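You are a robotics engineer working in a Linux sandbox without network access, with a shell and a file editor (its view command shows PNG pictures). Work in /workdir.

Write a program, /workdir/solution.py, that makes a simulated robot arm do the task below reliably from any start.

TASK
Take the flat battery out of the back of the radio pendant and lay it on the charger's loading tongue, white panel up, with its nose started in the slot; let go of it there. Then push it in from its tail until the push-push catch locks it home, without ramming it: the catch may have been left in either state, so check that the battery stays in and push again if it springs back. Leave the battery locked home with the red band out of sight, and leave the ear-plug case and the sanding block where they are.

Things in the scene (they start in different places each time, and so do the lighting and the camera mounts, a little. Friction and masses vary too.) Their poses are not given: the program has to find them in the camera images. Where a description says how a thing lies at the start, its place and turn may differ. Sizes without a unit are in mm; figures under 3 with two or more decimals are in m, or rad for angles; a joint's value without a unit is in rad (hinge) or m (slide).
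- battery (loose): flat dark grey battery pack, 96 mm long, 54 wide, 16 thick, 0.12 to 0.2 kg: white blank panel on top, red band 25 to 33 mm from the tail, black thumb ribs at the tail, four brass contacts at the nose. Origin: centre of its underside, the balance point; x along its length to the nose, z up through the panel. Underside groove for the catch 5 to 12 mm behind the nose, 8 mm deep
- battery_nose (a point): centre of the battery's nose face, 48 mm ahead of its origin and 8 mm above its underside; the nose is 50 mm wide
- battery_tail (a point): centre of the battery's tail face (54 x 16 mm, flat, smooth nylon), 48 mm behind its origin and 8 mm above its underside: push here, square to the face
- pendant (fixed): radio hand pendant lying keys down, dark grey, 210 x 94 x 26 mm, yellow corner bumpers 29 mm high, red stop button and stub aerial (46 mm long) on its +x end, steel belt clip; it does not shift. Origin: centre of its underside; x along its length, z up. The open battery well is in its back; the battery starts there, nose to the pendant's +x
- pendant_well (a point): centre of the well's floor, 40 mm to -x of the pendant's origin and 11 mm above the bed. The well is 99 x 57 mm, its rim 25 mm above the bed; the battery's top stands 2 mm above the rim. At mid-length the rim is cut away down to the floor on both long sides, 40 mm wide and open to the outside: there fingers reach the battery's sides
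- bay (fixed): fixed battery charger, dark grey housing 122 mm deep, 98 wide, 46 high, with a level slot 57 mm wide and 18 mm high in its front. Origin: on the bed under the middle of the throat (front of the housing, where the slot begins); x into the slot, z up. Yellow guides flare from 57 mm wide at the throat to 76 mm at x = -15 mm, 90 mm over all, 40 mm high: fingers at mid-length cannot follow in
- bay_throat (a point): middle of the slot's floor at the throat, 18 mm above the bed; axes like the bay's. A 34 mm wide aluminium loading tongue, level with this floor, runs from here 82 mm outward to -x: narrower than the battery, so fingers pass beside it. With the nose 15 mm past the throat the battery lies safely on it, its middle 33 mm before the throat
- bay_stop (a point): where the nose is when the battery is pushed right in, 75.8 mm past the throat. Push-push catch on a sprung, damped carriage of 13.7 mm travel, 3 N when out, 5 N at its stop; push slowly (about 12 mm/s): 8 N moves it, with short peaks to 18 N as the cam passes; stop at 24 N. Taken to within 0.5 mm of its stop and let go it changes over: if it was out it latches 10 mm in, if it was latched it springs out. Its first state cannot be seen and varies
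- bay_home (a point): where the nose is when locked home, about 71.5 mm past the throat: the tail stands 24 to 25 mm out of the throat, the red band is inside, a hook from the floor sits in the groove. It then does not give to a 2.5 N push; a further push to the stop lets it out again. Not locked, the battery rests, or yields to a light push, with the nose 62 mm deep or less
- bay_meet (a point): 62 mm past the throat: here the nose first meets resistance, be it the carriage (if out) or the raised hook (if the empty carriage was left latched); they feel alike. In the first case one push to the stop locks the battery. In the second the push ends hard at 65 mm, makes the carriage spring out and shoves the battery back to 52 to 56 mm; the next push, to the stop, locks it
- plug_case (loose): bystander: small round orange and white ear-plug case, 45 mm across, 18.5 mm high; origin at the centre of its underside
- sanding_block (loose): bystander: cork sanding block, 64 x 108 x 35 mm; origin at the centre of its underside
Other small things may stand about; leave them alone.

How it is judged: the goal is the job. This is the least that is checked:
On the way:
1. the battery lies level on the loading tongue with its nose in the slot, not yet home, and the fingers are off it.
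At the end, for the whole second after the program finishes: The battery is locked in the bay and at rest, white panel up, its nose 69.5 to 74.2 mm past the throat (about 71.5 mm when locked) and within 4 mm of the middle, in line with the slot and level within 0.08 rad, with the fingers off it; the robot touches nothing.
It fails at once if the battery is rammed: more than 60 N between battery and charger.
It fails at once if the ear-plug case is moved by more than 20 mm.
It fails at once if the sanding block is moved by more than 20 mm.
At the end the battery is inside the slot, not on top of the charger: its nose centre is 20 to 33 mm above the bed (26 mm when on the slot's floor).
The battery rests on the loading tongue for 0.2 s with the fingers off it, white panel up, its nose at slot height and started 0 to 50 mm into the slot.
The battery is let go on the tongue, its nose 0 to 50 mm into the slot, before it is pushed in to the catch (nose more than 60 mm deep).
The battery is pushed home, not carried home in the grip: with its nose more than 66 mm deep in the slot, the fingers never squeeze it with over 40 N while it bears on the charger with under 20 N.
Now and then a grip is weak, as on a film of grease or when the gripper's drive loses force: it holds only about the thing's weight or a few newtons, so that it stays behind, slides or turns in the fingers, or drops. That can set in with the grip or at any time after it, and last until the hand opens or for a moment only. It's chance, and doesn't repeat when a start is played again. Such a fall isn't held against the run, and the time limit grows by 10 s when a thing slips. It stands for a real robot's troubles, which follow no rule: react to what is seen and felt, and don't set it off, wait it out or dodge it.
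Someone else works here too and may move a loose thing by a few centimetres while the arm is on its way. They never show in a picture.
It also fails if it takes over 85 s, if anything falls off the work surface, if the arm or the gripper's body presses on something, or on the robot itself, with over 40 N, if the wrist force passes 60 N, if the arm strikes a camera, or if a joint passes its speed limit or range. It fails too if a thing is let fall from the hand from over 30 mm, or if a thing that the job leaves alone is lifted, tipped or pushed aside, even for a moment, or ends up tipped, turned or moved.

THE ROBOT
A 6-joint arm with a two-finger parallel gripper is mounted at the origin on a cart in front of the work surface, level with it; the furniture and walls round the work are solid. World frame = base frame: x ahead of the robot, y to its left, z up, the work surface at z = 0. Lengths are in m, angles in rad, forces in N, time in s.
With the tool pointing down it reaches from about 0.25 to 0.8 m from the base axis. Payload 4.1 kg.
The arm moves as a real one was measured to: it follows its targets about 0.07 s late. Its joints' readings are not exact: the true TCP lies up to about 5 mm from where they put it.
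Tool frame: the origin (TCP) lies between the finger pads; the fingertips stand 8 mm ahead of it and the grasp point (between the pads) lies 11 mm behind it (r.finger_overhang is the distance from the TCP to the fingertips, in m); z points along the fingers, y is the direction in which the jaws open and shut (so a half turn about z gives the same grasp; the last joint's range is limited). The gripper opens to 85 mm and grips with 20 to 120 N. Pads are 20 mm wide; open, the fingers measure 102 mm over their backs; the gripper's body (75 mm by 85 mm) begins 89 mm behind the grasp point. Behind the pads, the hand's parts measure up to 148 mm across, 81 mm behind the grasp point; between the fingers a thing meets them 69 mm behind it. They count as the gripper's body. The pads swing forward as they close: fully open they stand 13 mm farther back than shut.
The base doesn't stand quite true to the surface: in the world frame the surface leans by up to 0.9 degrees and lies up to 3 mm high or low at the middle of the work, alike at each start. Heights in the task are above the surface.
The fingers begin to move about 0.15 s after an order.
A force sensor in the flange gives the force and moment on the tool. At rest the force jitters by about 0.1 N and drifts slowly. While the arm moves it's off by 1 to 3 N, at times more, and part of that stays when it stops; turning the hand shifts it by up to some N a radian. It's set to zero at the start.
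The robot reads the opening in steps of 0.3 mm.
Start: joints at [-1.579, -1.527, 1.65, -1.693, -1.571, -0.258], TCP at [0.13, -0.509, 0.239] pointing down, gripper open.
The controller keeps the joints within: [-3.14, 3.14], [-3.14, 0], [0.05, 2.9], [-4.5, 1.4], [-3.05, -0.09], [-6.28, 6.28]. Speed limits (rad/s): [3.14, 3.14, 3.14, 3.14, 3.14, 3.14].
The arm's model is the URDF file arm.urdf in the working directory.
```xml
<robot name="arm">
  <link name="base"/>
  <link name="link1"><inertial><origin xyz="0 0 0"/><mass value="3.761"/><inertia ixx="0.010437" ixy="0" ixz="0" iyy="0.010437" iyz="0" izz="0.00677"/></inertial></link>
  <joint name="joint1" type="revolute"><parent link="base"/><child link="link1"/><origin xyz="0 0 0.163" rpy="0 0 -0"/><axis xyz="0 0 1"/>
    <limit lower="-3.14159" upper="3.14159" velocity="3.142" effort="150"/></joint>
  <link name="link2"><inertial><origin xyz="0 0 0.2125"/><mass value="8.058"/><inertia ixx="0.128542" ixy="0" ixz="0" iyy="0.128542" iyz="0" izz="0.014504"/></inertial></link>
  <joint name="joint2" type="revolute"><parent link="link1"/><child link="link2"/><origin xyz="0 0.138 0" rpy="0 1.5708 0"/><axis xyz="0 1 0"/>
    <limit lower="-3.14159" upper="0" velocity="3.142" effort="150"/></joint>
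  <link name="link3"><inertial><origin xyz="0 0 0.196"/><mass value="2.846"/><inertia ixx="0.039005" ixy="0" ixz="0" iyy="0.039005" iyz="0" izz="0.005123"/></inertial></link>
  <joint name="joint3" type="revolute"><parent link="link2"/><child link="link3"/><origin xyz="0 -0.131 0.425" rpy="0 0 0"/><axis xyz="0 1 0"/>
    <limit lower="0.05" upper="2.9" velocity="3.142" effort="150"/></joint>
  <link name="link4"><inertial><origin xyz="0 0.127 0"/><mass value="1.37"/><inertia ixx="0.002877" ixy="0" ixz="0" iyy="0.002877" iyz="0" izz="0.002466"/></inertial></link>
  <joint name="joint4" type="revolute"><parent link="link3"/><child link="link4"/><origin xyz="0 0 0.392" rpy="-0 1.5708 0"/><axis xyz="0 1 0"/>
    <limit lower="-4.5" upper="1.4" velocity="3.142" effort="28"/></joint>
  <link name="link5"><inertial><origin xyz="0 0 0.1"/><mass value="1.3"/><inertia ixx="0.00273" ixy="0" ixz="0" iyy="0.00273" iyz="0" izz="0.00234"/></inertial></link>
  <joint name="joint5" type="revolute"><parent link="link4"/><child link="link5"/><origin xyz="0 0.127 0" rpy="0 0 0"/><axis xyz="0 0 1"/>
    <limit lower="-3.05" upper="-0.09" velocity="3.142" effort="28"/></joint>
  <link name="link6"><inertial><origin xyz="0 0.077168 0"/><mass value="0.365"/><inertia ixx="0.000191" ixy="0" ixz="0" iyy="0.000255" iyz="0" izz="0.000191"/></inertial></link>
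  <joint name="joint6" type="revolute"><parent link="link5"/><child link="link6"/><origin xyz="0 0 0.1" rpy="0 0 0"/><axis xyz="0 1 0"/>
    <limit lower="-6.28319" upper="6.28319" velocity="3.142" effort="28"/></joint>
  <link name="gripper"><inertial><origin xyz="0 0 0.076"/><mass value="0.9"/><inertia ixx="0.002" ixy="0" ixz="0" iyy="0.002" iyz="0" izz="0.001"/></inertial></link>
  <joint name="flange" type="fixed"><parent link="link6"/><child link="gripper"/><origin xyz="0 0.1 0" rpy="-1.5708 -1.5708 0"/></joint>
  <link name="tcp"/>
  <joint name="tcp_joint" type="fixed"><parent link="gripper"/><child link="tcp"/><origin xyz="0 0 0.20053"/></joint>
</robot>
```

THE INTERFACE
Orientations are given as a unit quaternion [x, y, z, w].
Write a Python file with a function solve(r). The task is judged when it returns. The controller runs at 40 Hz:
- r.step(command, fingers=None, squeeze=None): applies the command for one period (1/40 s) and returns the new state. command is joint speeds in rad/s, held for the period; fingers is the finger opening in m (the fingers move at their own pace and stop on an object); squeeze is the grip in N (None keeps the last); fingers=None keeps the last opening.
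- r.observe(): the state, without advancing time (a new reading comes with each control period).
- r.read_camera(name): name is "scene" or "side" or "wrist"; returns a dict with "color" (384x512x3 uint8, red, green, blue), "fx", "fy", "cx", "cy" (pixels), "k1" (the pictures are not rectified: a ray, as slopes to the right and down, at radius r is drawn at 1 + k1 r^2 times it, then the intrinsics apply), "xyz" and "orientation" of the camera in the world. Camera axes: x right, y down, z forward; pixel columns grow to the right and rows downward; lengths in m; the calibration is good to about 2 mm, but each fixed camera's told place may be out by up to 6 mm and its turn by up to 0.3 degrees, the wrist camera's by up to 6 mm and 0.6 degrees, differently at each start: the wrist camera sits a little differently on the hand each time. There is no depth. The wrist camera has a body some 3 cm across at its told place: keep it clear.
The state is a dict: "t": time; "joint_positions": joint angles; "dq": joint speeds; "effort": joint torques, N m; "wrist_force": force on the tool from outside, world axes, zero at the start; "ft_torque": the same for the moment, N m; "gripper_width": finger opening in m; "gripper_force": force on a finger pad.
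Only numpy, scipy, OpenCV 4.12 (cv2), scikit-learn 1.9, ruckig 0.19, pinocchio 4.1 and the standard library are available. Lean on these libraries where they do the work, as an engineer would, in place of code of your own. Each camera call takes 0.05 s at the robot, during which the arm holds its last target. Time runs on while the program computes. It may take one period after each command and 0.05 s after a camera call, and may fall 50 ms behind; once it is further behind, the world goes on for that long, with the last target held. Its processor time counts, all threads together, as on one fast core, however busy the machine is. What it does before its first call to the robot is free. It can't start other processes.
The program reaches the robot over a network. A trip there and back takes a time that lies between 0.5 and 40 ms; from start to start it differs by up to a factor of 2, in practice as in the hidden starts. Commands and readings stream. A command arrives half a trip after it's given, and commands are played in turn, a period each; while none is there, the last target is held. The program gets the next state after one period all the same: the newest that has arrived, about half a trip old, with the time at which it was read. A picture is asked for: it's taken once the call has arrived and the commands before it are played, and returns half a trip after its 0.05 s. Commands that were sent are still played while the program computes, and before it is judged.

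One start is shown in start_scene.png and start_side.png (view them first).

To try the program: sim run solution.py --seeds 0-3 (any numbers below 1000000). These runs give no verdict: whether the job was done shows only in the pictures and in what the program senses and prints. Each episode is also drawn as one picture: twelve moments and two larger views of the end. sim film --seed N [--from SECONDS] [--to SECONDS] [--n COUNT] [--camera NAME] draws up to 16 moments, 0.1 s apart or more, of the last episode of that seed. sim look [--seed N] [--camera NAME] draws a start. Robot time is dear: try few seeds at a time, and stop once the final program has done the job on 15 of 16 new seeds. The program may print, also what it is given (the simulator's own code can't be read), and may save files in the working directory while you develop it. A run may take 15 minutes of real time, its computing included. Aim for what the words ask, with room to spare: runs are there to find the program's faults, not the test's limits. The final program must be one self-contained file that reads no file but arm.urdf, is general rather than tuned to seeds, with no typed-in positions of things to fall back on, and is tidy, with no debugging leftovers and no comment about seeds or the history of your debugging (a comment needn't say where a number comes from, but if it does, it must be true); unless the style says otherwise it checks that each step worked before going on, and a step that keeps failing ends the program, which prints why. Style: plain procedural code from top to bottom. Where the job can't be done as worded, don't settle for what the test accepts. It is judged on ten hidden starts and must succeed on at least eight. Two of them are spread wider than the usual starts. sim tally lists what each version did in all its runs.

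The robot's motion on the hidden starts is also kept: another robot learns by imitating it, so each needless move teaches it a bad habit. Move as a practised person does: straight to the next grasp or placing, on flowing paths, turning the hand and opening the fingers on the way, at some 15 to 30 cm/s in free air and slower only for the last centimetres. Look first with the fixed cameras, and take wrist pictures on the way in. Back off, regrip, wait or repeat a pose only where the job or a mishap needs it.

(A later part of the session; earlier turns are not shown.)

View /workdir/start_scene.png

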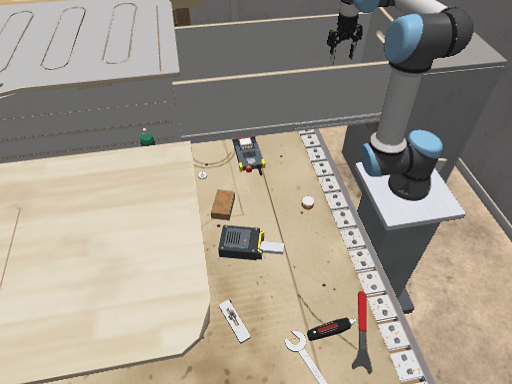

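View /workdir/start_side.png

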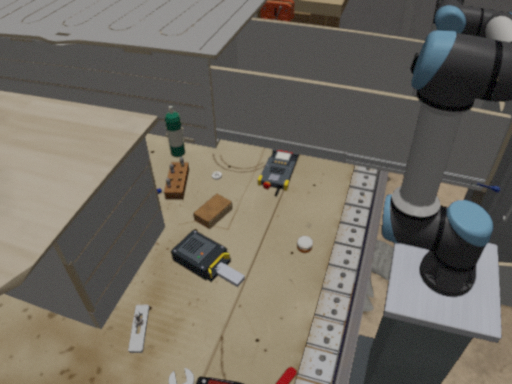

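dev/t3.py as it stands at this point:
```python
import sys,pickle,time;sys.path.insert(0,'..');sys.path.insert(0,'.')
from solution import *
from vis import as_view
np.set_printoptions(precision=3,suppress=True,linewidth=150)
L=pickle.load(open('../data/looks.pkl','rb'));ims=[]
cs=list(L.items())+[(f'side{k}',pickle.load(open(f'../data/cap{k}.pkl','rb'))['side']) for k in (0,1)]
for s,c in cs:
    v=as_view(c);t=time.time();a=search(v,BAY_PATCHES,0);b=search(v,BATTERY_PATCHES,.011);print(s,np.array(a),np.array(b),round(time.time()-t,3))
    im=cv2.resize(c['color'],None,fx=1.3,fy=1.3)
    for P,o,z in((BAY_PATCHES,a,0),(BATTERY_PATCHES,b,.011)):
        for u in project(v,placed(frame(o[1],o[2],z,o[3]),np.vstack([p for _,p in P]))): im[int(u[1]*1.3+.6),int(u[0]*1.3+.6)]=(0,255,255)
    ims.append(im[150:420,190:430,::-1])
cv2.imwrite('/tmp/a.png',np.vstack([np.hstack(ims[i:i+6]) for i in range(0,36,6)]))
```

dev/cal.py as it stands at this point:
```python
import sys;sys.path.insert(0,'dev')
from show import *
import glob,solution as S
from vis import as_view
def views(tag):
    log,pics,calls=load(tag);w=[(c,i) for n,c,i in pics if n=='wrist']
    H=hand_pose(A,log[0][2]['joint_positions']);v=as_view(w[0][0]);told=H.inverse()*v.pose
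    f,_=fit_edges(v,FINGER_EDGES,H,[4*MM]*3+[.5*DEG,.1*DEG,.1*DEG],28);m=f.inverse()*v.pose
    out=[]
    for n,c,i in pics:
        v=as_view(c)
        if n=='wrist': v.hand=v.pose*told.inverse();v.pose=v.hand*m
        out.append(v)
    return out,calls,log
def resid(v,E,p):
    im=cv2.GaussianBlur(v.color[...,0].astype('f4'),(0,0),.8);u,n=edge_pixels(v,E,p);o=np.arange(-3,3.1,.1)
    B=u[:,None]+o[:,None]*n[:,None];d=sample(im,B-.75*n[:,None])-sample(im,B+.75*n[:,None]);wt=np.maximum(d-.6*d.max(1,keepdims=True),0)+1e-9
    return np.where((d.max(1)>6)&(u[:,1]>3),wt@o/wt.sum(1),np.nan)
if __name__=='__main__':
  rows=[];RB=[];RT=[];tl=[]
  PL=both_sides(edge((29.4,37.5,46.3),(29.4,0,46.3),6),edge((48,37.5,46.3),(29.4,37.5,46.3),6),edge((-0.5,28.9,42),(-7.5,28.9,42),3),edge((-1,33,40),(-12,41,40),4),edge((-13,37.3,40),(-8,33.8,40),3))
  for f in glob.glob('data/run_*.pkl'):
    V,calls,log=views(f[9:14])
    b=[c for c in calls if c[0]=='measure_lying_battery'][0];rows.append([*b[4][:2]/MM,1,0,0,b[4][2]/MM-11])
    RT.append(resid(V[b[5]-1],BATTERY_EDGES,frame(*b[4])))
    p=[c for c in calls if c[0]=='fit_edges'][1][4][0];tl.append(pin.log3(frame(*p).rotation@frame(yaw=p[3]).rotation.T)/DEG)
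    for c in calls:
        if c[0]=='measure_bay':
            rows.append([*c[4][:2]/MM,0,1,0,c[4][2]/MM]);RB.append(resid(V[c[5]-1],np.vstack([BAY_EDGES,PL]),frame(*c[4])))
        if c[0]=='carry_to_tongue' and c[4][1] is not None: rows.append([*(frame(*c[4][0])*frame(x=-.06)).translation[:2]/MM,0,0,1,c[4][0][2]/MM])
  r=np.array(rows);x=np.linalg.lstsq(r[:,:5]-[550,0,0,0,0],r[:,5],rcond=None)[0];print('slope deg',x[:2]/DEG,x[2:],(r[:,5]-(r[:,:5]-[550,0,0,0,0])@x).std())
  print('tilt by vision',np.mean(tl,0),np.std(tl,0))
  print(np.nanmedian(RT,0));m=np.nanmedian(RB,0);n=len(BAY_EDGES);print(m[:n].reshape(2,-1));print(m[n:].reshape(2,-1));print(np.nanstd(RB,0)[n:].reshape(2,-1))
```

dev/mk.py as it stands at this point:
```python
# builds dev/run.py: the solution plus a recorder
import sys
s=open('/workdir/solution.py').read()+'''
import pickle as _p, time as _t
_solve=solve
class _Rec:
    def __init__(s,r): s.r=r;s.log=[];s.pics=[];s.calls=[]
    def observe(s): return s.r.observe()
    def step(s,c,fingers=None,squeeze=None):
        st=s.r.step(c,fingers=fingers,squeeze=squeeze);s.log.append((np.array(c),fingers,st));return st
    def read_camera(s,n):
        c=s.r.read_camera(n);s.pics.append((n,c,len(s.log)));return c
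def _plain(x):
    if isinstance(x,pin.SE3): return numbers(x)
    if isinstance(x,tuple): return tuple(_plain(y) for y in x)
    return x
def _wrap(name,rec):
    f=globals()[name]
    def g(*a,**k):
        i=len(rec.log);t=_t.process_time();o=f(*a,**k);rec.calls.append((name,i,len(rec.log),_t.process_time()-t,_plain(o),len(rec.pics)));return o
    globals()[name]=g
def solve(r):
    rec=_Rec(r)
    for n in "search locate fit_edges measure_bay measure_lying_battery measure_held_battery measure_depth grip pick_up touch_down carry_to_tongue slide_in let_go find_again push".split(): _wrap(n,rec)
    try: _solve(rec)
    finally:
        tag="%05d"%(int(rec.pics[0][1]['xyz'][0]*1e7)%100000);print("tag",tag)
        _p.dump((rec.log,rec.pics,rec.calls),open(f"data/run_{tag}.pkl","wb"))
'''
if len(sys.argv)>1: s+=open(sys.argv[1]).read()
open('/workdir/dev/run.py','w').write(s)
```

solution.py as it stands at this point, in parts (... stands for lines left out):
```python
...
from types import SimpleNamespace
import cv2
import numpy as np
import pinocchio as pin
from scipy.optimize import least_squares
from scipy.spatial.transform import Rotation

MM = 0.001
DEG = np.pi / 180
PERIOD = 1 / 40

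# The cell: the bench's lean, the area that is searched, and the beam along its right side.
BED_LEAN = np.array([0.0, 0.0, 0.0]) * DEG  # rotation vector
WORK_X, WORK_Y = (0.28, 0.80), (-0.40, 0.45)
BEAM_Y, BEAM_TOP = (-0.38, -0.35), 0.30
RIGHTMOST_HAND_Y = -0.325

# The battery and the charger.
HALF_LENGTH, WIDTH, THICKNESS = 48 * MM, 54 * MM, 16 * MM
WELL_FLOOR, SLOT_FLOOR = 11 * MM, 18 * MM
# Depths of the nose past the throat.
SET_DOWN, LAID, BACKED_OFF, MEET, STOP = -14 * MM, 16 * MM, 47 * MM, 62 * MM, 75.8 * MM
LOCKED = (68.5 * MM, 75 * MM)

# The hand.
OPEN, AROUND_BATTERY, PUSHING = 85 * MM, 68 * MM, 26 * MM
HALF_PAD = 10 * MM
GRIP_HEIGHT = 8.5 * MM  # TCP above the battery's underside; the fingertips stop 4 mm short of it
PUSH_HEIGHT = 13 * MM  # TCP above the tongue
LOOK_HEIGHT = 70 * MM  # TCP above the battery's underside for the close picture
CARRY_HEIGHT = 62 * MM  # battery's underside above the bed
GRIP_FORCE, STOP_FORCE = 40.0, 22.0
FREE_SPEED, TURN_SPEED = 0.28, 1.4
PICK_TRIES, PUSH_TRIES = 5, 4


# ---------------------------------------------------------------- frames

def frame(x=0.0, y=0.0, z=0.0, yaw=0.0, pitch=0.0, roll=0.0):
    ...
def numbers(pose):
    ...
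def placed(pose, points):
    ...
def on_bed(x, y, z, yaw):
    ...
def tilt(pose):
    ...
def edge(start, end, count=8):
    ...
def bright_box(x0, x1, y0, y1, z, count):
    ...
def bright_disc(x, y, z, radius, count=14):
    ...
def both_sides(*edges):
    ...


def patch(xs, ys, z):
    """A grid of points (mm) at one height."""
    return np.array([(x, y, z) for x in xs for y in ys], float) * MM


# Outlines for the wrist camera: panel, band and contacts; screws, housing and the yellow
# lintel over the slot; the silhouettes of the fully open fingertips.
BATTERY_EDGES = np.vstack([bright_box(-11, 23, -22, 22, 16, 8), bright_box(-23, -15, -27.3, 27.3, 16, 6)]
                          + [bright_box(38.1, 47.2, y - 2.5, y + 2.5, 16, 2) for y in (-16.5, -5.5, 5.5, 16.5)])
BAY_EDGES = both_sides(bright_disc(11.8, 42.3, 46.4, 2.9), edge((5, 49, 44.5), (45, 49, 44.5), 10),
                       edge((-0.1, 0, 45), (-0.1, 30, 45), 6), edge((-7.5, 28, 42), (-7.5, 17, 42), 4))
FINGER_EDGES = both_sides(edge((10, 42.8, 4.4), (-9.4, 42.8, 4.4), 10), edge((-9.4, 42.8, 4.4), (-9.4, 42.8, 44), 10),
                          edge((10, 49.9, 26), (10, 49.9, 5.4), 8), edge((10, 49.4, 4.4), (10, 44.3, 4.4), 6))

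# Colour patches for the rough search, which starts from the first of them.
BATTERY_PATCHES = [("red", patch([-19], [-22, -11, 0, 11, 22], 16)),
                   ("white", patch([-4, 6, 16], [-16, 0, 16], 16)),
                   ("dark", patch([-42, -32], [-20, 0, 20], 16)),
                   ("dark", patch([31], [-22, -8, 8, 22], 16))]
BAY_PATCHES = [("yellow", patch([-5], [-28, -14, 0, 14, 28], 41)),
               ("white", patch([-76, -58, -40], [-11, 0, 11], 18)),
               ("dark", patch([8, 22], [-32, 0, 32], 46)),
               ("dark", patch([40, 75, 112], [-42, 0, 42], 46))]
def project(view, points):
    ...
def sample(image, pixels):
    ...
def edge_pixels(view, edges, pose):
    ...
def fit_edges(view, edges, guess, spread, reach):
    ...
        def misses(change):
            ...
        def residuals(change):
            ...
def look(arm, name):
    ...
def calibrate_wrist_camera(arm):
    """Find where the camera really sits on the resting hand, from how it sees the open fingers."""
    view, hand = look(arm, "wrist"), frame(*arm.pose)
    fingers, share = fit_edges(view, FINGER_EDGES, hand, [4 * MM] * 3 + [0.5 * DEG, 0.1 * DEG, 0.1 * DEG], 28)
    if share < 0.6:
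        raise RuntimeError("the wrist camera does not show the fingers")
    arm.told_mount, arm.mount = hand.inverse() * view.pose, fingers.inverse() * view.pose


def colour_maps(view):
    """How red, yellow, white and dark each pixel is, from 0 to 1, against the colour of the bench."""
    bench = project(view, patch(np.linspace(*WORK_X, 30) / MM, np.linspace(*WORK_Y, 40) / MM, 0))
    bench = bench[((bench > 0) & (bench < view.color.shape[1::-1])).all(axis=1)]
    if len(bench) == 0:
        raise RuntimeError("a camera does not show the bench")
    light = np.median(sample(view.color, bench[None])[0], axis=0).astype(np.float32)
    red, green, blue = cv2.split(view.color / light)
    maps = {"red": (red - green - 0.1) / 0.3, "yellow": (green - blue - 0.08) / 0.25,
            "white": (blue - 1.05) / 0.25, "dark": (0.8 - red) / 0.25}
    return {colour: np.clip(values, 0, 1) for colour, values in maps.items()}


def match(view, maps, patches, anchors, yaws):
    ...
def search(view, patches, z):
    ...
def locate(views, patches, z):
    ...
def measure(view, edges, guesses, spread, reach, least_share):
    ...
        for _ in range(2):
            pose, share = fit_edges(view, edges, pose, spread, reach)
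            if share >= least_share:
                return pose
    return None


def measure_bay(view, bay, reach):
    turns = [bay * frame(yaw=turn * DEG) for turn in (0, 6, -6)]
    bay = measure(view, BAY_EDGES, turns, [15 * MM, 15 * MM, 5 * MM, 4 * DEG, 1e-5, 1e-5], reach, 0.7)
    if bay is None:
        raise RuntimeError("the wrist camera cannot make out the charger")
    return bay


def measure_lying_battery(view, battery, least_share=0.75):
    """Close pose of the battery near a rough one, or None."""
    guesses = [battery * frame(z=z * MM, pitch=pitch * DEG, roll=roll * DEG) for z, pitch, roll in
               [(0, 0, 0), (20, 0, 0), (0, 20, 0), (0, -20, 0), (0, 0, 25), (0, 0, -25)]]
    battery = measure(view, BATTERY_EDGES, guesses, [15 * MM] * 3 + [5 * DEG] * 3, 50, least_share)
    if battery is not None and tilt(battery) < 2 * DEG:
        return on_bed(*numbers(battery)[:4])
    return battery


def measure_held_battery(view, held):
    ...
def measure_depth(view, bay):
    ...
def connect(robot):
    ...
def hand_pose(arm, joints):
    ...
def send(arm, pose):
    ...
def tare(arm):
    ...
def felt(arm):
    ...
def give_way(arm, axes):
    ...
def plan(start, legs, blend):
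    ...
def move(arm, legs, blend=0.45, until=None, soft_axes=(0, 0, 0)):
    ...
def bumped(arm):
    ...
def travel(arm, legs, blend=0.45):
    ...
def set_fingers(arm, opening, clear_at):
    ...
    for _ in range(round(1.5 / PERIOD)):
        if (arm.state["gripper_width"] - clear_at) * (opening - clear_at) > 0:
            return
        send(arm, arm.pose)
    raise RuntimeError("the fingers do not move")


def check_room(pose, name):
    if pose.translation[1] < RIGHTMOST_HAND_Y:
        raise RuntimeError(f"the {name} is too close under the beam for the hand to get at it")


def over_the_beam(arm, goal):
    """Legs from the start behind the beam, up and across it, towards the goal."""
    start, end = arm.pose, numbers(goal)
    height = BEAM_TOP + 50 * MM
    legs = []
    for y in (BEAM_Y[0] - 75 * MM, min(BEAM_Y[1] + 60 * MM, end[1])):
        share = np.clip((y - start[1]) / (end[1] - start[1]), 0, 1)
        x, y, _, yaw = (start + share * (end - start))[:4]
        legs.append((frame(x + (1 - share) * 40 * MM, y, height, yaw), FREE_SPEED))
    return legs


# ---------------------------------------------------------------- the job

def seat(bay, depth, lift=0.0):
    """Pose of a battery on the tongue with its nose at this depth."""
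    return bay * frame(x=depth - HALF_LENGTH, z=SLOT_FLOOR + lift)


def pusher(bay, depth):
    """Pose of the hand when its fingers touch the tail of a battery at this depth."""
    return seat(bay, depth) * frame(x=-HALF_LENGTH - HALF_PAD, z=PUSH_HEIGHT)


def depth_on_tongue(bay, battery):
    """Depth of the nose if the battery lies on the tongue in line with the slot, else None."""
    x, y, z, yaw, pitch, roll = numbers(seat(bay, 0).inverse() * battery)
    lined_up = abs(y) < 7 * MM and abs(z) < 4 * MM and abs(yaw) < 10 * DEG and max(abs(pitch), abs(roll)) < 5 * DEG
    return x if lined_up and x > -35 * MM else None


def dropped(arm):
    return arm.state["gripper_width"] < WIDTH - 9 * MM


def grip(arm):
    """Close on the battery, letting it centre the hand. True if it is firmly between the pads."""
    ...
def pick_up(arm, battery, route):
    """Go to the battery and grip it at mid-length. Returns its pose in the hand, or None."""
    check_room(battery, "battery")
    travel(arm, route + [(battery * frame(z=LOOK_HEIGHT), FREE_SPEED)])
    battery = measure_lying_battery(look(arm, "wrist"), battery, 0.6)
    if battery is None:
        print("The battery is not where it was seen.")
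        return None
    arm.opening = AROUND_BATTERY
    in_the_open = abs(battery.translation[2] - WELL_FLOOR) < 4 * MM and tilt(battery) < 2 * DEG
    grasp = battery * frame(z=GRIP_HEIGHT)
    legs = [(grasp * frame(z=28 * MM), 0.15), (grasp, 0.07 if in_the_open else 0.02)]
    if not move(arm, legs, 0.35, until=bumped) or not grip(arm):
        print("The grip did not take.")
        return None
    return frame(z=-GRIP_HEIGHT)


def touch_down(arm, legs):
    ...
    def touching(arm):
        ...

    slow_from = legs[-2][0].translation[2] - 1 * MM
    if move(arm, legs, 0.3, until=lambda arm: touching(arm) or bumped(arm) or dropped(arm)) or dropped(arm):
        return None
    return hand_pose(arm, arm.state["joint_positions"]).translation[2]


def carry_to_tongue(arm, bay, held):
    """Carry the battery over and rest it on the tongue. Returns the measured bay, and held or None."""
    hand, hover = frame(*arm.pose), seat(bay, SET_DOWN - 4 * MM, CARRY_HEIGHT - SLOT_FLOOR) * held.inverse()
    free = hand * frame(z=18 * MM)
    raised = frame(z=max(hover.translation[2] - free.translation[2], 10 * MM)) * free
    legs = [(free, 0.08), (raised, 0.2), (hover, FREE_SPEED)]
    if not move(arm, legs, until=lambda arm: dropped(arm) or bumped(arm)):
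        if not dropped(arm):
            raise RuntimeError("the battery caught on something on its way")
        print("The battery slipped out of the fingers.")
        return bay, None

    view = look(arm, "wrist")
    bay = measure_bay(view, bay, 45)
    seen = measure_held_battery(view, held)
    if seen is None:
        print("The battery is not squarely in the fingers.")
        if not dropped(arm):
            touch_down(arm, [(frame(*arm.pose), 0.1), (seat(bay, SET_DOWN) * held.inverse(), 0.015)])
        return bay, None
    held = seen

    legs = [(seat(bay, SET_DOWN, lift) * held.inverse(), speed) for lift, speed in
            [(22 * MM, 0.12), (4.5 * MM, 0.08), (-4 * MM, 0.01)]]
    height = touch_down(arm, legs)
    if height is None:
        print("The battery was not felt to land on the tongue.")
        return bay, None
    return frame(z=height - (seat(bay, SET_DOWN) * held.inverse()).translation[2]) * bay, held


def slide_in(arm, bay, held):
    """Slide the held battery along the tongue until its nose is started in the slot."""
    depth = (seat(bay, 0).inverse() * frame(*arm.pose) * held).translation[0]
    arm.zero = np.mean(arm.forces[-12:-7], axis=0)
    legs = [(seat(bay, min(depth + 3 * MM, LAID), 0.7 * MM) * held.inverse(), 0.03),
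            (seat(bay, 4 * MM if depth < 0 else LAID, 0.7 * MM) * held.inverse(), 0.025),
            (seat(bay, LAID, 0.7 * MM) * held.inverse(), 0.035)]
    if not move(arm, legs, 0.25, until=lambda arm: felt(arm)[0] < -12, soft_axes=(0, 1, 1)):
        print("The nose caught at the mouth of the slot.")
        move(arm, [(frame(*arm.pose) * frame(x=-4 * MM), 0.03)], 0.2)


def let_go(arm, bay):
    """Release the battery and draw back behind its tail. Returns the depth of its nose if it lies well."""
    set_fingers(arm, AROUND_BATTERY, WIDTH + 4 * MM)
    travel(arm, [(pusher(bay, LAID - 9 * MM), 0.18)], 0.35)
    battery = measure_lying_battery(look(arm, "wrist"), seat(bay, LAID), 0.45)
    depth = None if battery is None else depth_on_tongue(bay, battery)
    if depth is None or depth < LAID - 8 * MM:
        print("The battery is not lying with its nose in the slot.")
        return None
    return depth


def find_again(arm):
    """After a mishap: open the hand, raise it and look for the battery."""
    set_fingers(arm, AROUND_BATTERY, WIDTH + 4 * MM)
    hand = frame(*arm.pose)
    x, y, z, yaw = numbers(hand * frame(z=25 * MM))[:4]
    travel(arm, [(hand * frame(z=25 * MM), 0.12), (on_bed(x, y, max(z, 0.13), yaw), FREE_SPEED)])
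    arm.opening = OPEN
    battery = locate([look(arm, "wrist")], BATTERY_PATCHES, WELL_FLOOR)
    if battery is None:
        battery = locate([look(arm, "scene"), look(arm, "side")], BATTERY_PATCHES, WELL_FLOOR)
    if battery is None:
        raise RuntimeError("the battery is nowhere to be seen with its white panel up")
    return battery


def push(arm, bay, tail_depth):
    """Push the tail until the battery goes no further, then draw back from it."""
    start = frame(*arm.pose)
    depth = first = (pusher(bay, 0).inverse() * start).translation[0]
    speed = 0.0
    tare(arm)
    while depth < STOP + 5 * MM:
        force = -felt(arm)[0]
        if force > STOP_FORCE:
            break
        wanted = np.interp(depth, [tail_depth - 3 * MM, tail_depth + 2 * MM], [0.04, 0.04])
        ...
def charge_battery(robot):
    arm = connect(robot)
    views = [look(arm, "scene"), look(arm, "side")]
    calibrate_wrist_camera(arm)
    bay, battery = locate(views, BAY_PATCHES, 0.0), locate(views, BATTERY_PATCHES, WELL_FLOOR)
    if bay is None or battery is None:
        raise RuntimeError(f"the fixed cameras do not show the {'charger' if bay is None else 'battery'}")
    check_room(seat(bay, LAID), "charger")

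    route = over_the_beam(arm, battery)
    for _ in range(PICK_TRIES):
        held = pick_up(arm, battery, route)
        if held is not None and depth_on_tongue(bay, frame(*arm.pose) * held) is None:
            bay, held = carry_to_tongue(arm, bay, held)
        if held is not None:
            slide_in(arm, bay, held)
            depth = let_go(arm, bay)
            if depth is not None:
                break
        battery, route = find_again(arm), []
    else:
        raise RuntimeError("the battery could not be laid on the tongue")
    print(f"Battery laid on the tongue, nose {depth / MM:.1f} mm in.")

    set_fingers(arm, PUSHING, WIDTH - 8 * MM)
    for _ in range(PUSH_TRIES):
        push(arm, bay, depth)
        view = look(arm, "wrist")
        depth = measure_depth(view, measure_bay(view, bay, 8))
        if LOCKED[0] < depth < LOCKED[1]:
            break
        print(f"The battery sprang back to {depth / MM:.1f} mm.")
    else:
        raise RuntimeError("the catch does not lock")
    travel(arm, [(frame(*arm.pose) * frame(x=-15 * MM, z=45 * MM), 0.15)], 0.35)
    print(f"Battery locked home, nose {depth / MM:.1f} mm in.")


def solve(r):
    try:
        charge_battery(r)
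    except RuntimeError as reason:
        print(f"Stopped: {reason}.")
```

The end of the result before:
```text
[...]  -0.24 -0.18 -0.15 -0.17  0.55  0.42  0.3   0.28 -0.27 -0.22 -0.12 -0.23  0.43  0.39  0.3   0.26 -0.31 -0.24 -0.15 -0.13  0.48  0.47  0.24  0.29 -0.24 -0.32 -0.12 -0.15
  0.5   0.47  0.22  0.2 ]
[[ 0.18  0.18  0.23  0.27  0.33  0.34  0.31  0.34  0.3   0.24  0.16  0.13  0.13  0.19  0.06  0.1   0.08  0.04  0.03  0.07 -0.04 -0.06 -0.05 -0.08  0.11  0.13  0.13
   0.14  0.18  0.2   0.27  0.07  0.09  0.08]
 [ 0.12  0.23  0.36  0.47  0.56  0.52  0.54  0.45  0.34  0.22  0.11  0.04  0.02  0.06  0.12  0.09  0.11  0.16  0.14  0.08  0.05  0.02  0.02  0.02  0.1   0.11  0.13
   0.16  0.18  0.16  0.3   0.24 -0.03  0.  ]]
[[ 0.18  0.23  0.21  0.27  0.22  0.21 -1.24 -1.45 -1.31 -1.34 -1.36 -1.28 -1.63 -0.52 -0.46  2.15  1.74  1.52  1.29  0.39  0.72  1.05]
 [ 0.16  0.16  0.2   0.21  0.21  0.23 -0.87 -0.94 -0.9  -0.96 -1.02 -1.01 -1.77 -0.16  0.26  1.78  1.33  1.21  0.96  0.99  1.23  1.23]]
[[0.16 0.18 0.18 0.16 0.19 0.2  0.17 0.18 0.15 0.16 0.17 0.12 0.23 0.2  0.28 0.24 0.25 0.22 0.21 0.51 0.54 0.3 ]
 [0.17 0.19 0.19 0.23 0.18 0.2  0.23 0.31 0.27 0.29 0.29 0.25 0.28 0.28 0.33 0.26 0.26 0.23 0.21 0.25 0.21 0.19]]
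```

```bash
cd /workdir; python3 - <<'E'
s=open('solution.py').read()
def rep(a,b):
    global s
    assert s.count(a)==1,(s.count(a),a);s=s.replace(a,b)
def between(a,b,new):
    global s
    i=s.index(a);j=s.index(b,i);s=s[:i]+new+s[j:]
between("# The cell:","# The battery and the charger",'''# The cell: the bench's lean (a rotation vector), the area that is searched, and the beam
# that runs between the start pose and the work.
BED_LEAN = np.array([-0.36, 0.21, 0.0]) * DEG
WORK_X, WORK_Y = (0.28, 0.80), (-0.40, 0.45)
BEAM_BACK, BEAM_FACE, BEAM_TOP = -0.38, -0.355, 0.30

''')
rep("CARRY_HEIGHT = 62 * MM  # battery's underside above the bed","CARRY_HEIGHT = 58 * MM  # battery's underside above the bed, clear of the charger's top")
rep("OPEN, AROUND_BATTERY, PUSHING = 85 * MM, 68 * MM, 26 * MM","OPEN, AROUND_BATTERY, GRIPPING, PUSHING = 85 * MM, 68 * MM, 36 * MM, 26 * MM")
rep("FREE_SPEED, TURN_SPEED = 0.28, 1.4","FREE_SPEED, FEELING_SPEED, TURN_SPEED = 0.28, 0.015, 1.4")
between("# Outlines for","FINGER_EDGES",'''# Outlines for the wrist camera. Battery: panel, band and contacts. Charger: screws, housing,
# top plate and the yellow lintel and guides. Fingers: the silhouettes of the fully open tips.
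BATTERY_EDGES = np.vstack([bright_box(-10.85, 23.2, -22, 22, 16, 8), bright_box(-23.05, -14.95, -27.35, 27.35, 16, 6)]
                          + [bright_box(38.2, 47.35, y - 2.5, y + 2.5, 16, 2) for y in (-16.5, -5.5, 5.5, 16.5)])
BAY_EDGES = both_sides(bright_disc(11.8, 42.1, 46.4, 3, 12), edge((5, 48.75, 44.5), (45, 48.75, 44.5), 8),
                       edge((29.3, 36.8, 46.3), (29.3, 0, 46.3), 6), edge((48, 36.8, 46.3), (29.3, 36.8, 46.3), 6),
                       edge((0, 0, 45), (0, 30, 45), 6), edge((-7.5, 28, 42), (-7.5, 17, 42), 4),
                       edge((-0.5, 33.6, 40), (-11.7, 41.3, 40), 4))
''')
rep('"dark": (0.8 - red) / 0.25','"dark": (0.92 - red) / 0.2')
rep("4 * DEG, 1e-5, 1e-5], reach, 0.7)","4 * DEG, 1e-5, 1e-5], reach, 0.55)")
rep("def measure_lying_battery(view, battery, least_share=0.75):","def measure_lying_battery(view, battery):")
rep("[5 * DEG] * 3, 50, least_share)","[5 * DEG] * 3, 50, 0.55)")
between("def check_room","# ---------------------------------------------------------------- the job",'''def check_room(pose, name):
    if pose.translation[1] < BEAM_FACE + 10 * MM:
        raise RuntimeError(f"the {name} lies under the beam, where the hand cannot get at it")


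def approach(goal):
    """Legs to a goal: at full speed while the hand is clear of the beam, then feeling the way."""
    half_width = max(42 * MM, 68 * MM * abs(goal.rotation[1, 1]))
    short = BEAM_FACE + half_width - goal.translation[1]
    if short <= 0:
        return [(goal, FREE_SPEED)]
    return [(frame(y=short) * goal, FREE_SPEED), (goal, FEELING_SPEED)]


def over_the_beam(arm, goal):
    """Legs from the start behind the beam, up and across it, heading and turning towards the goal."""
    start, change = arm.pose, numbers(goal) - arm.pose
    turn = (change[3] + 30 * DEG) % (2 * np.pi) - 30 * DEG
    y = BEAM_FACE + 65 * MM
    share = min((y - start[1]) / change[1], 1.0)
    height, turned = BEAM_TOP + 50 * MM, max(share, 0.4) * turn
    before = frame(start[0] + 0.25 * share * change[0] + 30 * MM, BEAM_BACK - 75 * MM, height, start[3] + 0.3 * turned)
    after = frame(start[0] + share * change[0] + (1 - share) * 40 * MM, y, height, start[3] + turned)
    return [(before, FREE_SPEED), (after, FREE_SPEED)]


''')
between("def dropped(arm)","def slide_in",'''def astride(arm, battery):
    """Whether the fingers are already down on both sides of the battery's middle."""
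    x, y, z, yaw = numbers(battery.inverse() * frame(*arm.pose))[:4]
    return abs(x) < 8 * MM and abs(y) < 4 * MM and z < THICKNESS + 5 * MM and abs(yaw) < 5 * DEG


def dropped(arm):
    return arm.state["gripper_width"] < WIDTH - 9 * MM


def grip(arm):
    """Close on the battery, letting it centre the hand. True if it is firmly between the pads."""
    tare(arm)
    arm.opening = GRIPPING
    firm = 0
    for _ in range(round(0.8 / PERIOD)):
        send(arm, arm.pose + give_way(arm, (0, 1, 0)))
        firm = firm + 1 if arm.state["gripper_force"] > GRIP_FORCE / 2 else 0
        if firm >= 4 or dropped(arm):
            break
    return firm >= 4 and -6 * MM < arm.state["gripper_width"] - WIDTH < 2 * MM


def pick_up(arm, battery, route):
    """Go to the battery and grip it at mid-length. Returns its pose and, if gripped, its pose in the hand."""
    check_room(battery, "battery")
    if not astride(arm, battery):
        travel(arm, route + approach(battery * frame(z=LOOK_HEIGHT)))
    seen = measure_lying_battery(look(arm, "wrist"), battery)
    if seen is None:
        print("The battery is not where it was seen.")
        return battery, None

    arm.opening = AROUND_BATTERY
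    grasp = seen * frame(z=GRIP_HEIGHT)
    in_the_well = abs(seen.translation[2] - WELL_FLOOR) < 6 * MM and tilt(seen) < 2 * DEG
    legs = [(grasp, 0.07 if in_the_well else FEELING_SPEED)]
    if not astride(arm, seen):
        legs.insert(0, (grasp * frame(z=(28 if in_the_well else 22) * MM), 0.15))
    if not move(arm, legs, 0.35, until=bumped):
        # A finger has landed on something beside the battery; a shallower grip may still do.
        move(arm, [(frame(*arm.pose) * frame(z=6 * MM), 0.04)], 0.15)
    held = frame(*arm.pose).inverse() * seen
    if -held.translation[2] > THICKNESS or not grip(arm):
        print("The grip did not take.")
        return seen, None
    return seen, frame(z=held.translation[2])


def carry(arm, bay, held):
    """Lift the battery clear and bring it over the tongue. True if it arrives in the fingers."""
    def weak_at_lift_off(arm):
        return arm.state["gripper_force"] < GRIP_FORCE / 4 and arm.pose[2] < start.translation[2] + 14 * MM

    start, hover = frame(*arm.pose), seat(bay, SET_DOWN - 4 * MM, CARRY_HEIGHT - SLOT_FLOOR) * held.inverse()
    free = start * frame(z=18 * MM)
    raised = frame(z=max(hover.translation[2] - free.translation[2], 10 * MM)) * free
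    legs = [(free, 0.08), (raised, 0.2)] + approach(hover)
    if move(arm, legs, until=lambda arm: weak_at_lift_off(arm) or dropped(arm) or bumped(arm)):
        return True
    if dropped(arm):
        print("The battery slipped out of the fingers.")
    elif arm.pose[2] < free.translation[2] + 6 * MM:
        print("The battery did not come away firmly.")
        move(arm, [(start * frame(z=1 * MM), 0.06)], 0.2, until=bumped)
    else:
        raise RuntimeError("the hand ran into something with the battery")
    return False


def touch_down(arm, legs):
    """Follow legs whose last is a slow descent, until the load lands. Returns the hand's height then, or None."""
    def landed(arm):
        return arm.pose[2] < slow_from and arm.forces[-1][2] - np.mean(arm.forces[-12:-7], axis=0)[2] > 4

    slow_from = legs[-2][0].translation[2]
    if move(arm, legs, 0.3, until=lambda arm: landed(arm) or bumped(arm) or dropped(arm)) or dropped(arm):
        return None
    return hand_pose(arm, arm.state["joint_positions"]).translation[2]


def lower_onto_tongue(arm, bay, held):
    """Line the battery up and rest it on the tongue. Returns the bay and, if it is there, its pose in the hand."""
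    view = look(arm, "wrist")
    bay = measure_bay(view, bay, 45)
    seen = measure_held_battery(view, held)
    if seen is None:
        print("The battery is not squarely in the fingers.")
        touch_down(arm, [(frame(*arm.pose), FEELING_SPEED), (seat(bay, SET_DOWN) * held.inverse(), FEELING_SPEED)])
        return bay, None

    legs = [(seat(bay, SET_DOWN, lift) * seen.inverse(), speed) for lift, speed in
            [(24 * MM, 0.12), (4.5 * MM, 0.08), (-4 * MM, 0.01)]]
    height = touch_down(arm, legs)
    if height is None:
        print("The battery was not felt to land on the tongue.")
        return bay, None
    error = height - (seat(bay, SET_DOWN) * seen.inverse()).translation[2]
    if abs(error) > 5 * MM:
        print("The battery landed at the wrong height.")
        return bay, None
    return frame(z=error) * bay, seen


''')
between("def slide_in","def push(",'''def slide_in(arm, bay, held):
    """Slide the held battery along the tongue until its nose is started in the slot."""
    depth = (seat(bay, 0).inverse() * frame(*arm.pose) * held).translation[0]
    arm.zero = np.mean(arm.forces[-12:-7], axis=0)
    stages = [(depth + 3 * MM, 0.03), (max(depth + 3 * MM, 4 * MM), 0.025), (LAID, 0.035)]
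    legs = [(seat(bay, min(stage, LAID), 0.7 * MM) * held.inverse(), speed) for stage, speed in stages]
    if not move(arm, legs, 0.25, until=lambda arm: felt(arm)[0] < -10, soft_axes=(0, 1, 1)):
        print("The nose caught at the mouth of the slot.")
        move(arm, [(frame(*arm.pose) * frame(x=-5 * MM), 0.03)], 0.2)


def let_go(arm, bay):
    """Release the battery and draw back behind its tail. True if it lies with its nose in the slot."""
    set_fingers(arm, AROUND_BATTERY, WIDTH + 4 * MM)
    travel(arm, [(pusher(bay, LAID - 10 * MM), 0.18)], 0.35)
    battery = measure_lying_battery(look(arm, "wrist"), seat(bay, LAID))
    depth = None if battery is None else depth_on_tongue(bay, battery)
    if depth is None or depth < LAID - 7 * MM:
        print("The battery is not lying with its nose in the slot.")
        return False
    print(f"Battery laid on the tongue, nose {depth / MM:.1f} mm in.")
    return True


def find_again(arm, battery):
    """After a mishap: open the hand and look for the battery, first between the fingers, then from above."""
    if not dropped(arm):
        set_fingers(arm, AROUND_BATTERY, WIDTH + 4 * MM)
        seen = measure_lying_battery(look(arm, "wrist"), battery) if astride(arm, battery) else None
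        if seen is not None and astride(arm, seen):
            return seen

    arm.opening = AROUND_BATTERY
    clear = frame(*arm.pose) * frame(z=20 * MM)
    x, y, z, yaw = numbers(clear)[:4]
    travel(arm, [(clear, 0.12), (on_bed(x, y, max(z, 0.12), yaw), FREE_SPEED)], 0.35)
    battery = locate([look(arm, "wrist")], BATTERY_PATCHES, WELL_FLOOR)
    if battery is None:
        battery = locate([look(arm, "scene"), look(arm, "side")], BATTERY_PATCHES, WELL_FLOOR)
    if battery is None:
        raise RuntimeError("the battery is nowhere to be seen with its white panel up")
    return battery


''')
between("def push(","def solve(r)",'''def push(arm, bay):
    """Push the tail until the battery goes no further, then draw back from it."""
    start = frame(*arm.pose)
    depth = first = (pusher(bay, 0).inverse() * start).translation[0]
    speed = 0.0
    tare(arm)
    while depth < STOP + 6 * MM and -felt(arm)[0] < STOP_FORCE:
        speed = min(speed + 0.25 * PERIOD,
                    np.interp(depth, [MEET - 8 * MM, MEET - 2 * MM], [0.04, 0.012]),
                    np.interp(-felt(arm)[0], [5, 8, 11, 16], [0.04, 0.012, 0.012, 0.004]))
        depth += speed * PERIOD
        send(arm, np.r_[placed(start, np.array([depth - first, 0, 0])), arm.pose[3:]])
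    move(arm, [(pusher(bay, depth - 5 * MM), 0.025), (pusher(bay, min(BACKED_OFF, depth - 15 * MM)), 0.07)], 0.2)
    if depth < MEET - 3 * MM:
        raise RuntimeError("the battery jams in the slot before it reaches the catch")


def charge_battery(robot):
    arm = connect(robot)
    views = [look(arm, "scene"), look(arm, "side")]
    calibrate_wrist_camera(arm)
    bay, battery = locate(views, BAY_PATCHES, 0.0), locate(views, BATTERY_PATCHES, WELL_FLOOR)
    if bay is None or battery is None:
        raise RuntimeError(f"the fixed cameras do not show the {'charger' if bay is None else 'battery'}")
    check_room(seat(bay, LAID), "charger")

    route = over_the_beam(arm, battery)
    for _ in range(PICK_TRIES):
        battery, held = pick_up(arm, battery, route)
        if held is not None and depth_on_tongue(bay, battery) is None:
            bay, held = lower_onto_tongue(arm, bay, held) if carry(arm, bay, held) else (bay, None)
        if held is not None:
            slide_in(arm, bay, held)
            if let_go(arm, bay):
                break
        battery, route = find_again(arm, battery), []
    else:
        raise RuntimeError("the battery could not be laid on the tongue")

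    set_fingers(arm, PUSHING, WIDTH - 8 * MM)
    for _ in range(PUSH_TRIES):
        push(arm, bay)
        view = look(arm, "wrist")
        depth = measure_depth(view, measure_bay(view, bay, 8))
        if LOCKED[0] < depth < LOCKED[1]:
            break
        print(f"The battery sprang back to {depth / MM:.1f} mm.")
    else:
        raise RuntimeError("the catch does not lock")
    travel(arm, [(frame(*arm.pose) * frame(x=-15 * MM, z=45 * MM), 0.15)], 0.35)
    print(f"Battery locked home, nose {depth / MM:.1f} mm in.")


''')
open('solution.py','w').write(s)
E
sed -i 's/carry_to_tongue slide_in/carry lower_onto_tongue slide_in/' dev/mk.py
cat > dev/t4.py <<'E'
import sys;sys.path.insert(0,'dev')
from cal import *
for f in sorted(glob.glob('data/run_*.pkl')):
    V,calls,log=views(f[9:14]);o=f[9:14]
    b=[c for c in calls if c[0]=='measure_lying_battery'][0];g=on_bed(*b[4][:4]);p,s=fit_edges(V[b[5]-1],BATTERY_EDGES,g,[15*MM]*3+[5*DEG]*3,50)
    L=[c for c in calls if c[0]=='locate'];bay=on_bed(*L[0][4][:4]);k=[c for c in calls if c[0]=='fit_edges'];k=[c for c in calls if c[0]=='measure_bay'];k=k[0][5]-1 if k else -1
    q,s2=fit_edges(V[k],BAY_EDGES,bay,[15*MM,15*MM,5*MM,4*DEG,1e-5,1e-5],45);t=[c for c in calls if c[0]=='carry_to_tongue' and c[4][1] is not None]
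    print(o,numbers(g.inverse()*p)/U,round(s,2),'bay',numbers(q)[:4]/U[:4],round(s2,2),'touch',round(t[0][4][0][2]/MM,2) if t else None,'search',np.array([search(V[b[5]-1],BATTERY_PATCHES,.011)[0]]+[search(v,P,z)[0] for v in V[:2] for P,z in((BATTERY_PATCHES,.011),(BAY_PATCHES,0))]))
E
python3 dev/t4.py; cd dev; python3 t3.py | awk '{print $1,$2,$3,$7,$8}' | tr '\n' ';'
```

```text
05720 [-0.02 -0.01 -0.09  0.02 -0.13 -0.38] 1.0 bay [486.35 156.74   1.4   -7.13] 1.0 touch 1.51 search [1.   1.   0.99 0.99 1.  ]
45214 [-0.03  0.   -0.1   0.01 -0.58 -0.79] 1.0 bay [ 548.67 -149.92    2.85   10.75] 1.0 touch 2.96 search [1.   1.   0.98 1.   0.99]
45944 [-0.02 -0.02 -0.09  0.01 -0.21 -0.33] 1.0 bay [ 556.44 -223.43    3.32    1.34] 1.0 touch 3.48 search [1.   1.   0.98 1.   0.99]
47044 [-0.01  0.   -0.1   0.02 -0.42 -0.62] 1.0 bay [494.25 248.1    0.98  -6.45] 1.0 touch 0.88 search [0.92 1.   0.99 1.   1.  ]
50362 [-0.06 -0.01 -0.09  0.   -0.17 -0.85] 1.0 bay [ 580.07 -289.79    4.17  -15.73] 1.0 touch 3.62 search [1.   1.   0.99 1.   0.99]
58648 [-0.03  0.   -0.07  0.01 -0.06 -0.64] 1.0 bay [511.32 179.97   1.11   4.59] 1.0 touch 1.51 search [1.   1.   0.97 1.   1.  ]
64918 [-0.04 -0.01 -0.1   0.01  0.09 -0.49] 1.0 bay [ 553.56 -316.03    3.5     7.28] 0.76 touch None search [1.   1.   0.99 1.   0.98]
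68490 [-0.03 -0.01 -0.08  0.02 -0.21 -0.66] 1.0 bay [504.28 187.38   1.59  10.33] 0.91 touch 0.98 search [1.   1.   0.98 0.99 1.  ]
73150 [-0.01  0.01 -0.07  0.01 -0.18 -0.4 ] 1.0 bay [601.18 -77.99   2.3   -3.67] 1.0 touch 2.26 search [1.   1.   0.95 1.   1.  ]
96905 [-0.05 -0.   -0.1   0.02 -0.16 -0.33] 1.0 bay [ 593.6  -103.4     2.49  -16.  ] 1.0 touch 2.3 search [1.   1.   0.98 1.   1.  ]
0 [ 0.979 ] [1.;1 [0.985 0.5 0.996 0.606;2 [ 0.983 [1. 0.447;3 [ 0.979 [0.999 0.604;4 [ 0.991 [ 0.995;5 [ 0.992 [ 0.999;6 [ 0.953 [1. 0.553;7 [ 0.995 [1. 0.449;8 [ 0.973 [1. 0.451;9 [0.975 0.493 [ 0.998;10 [ 0.997 [0.997 0.639;11 [ 1. [0.999 0.425;12 [ 0.974 [1. 0.59;13 [ 0.991 [ 0.998;14 [0.979 0.479 0.996 0.552;15 [ 0.979 [1. 0.466;16 [ 0.997 [ 0.989;17 [ 0.987 [1. 0.554;18 [ 0.978 [ 0.991;19 [0.999 0.552 0.322 0.436;20 [ 0.987 ] [1.;21 [ 0.969 [1. 0.593;22 [0.978 0.598 0.993 0.503;23 [ 0.988 [1. 0.583;24 [ 0.999 [ 0.998;25 [ 0.982 [1. 0.54;26 [ 0.975 [1. 0.46;27 [ 0.985 [ 0.996;28 [ 0.916 ] [1.;29 [0.976 0.51 0.999 0.503;30 [ 0.942 [1. 0.485;31 [ 0.994 [ 0.998;32 [ 0.987 [ 0.999;33 [ 0.988 [ 0.984;side0 [0.999 0.509 1. 0.614;side1 [ 0.996 [1. 0.616;
```

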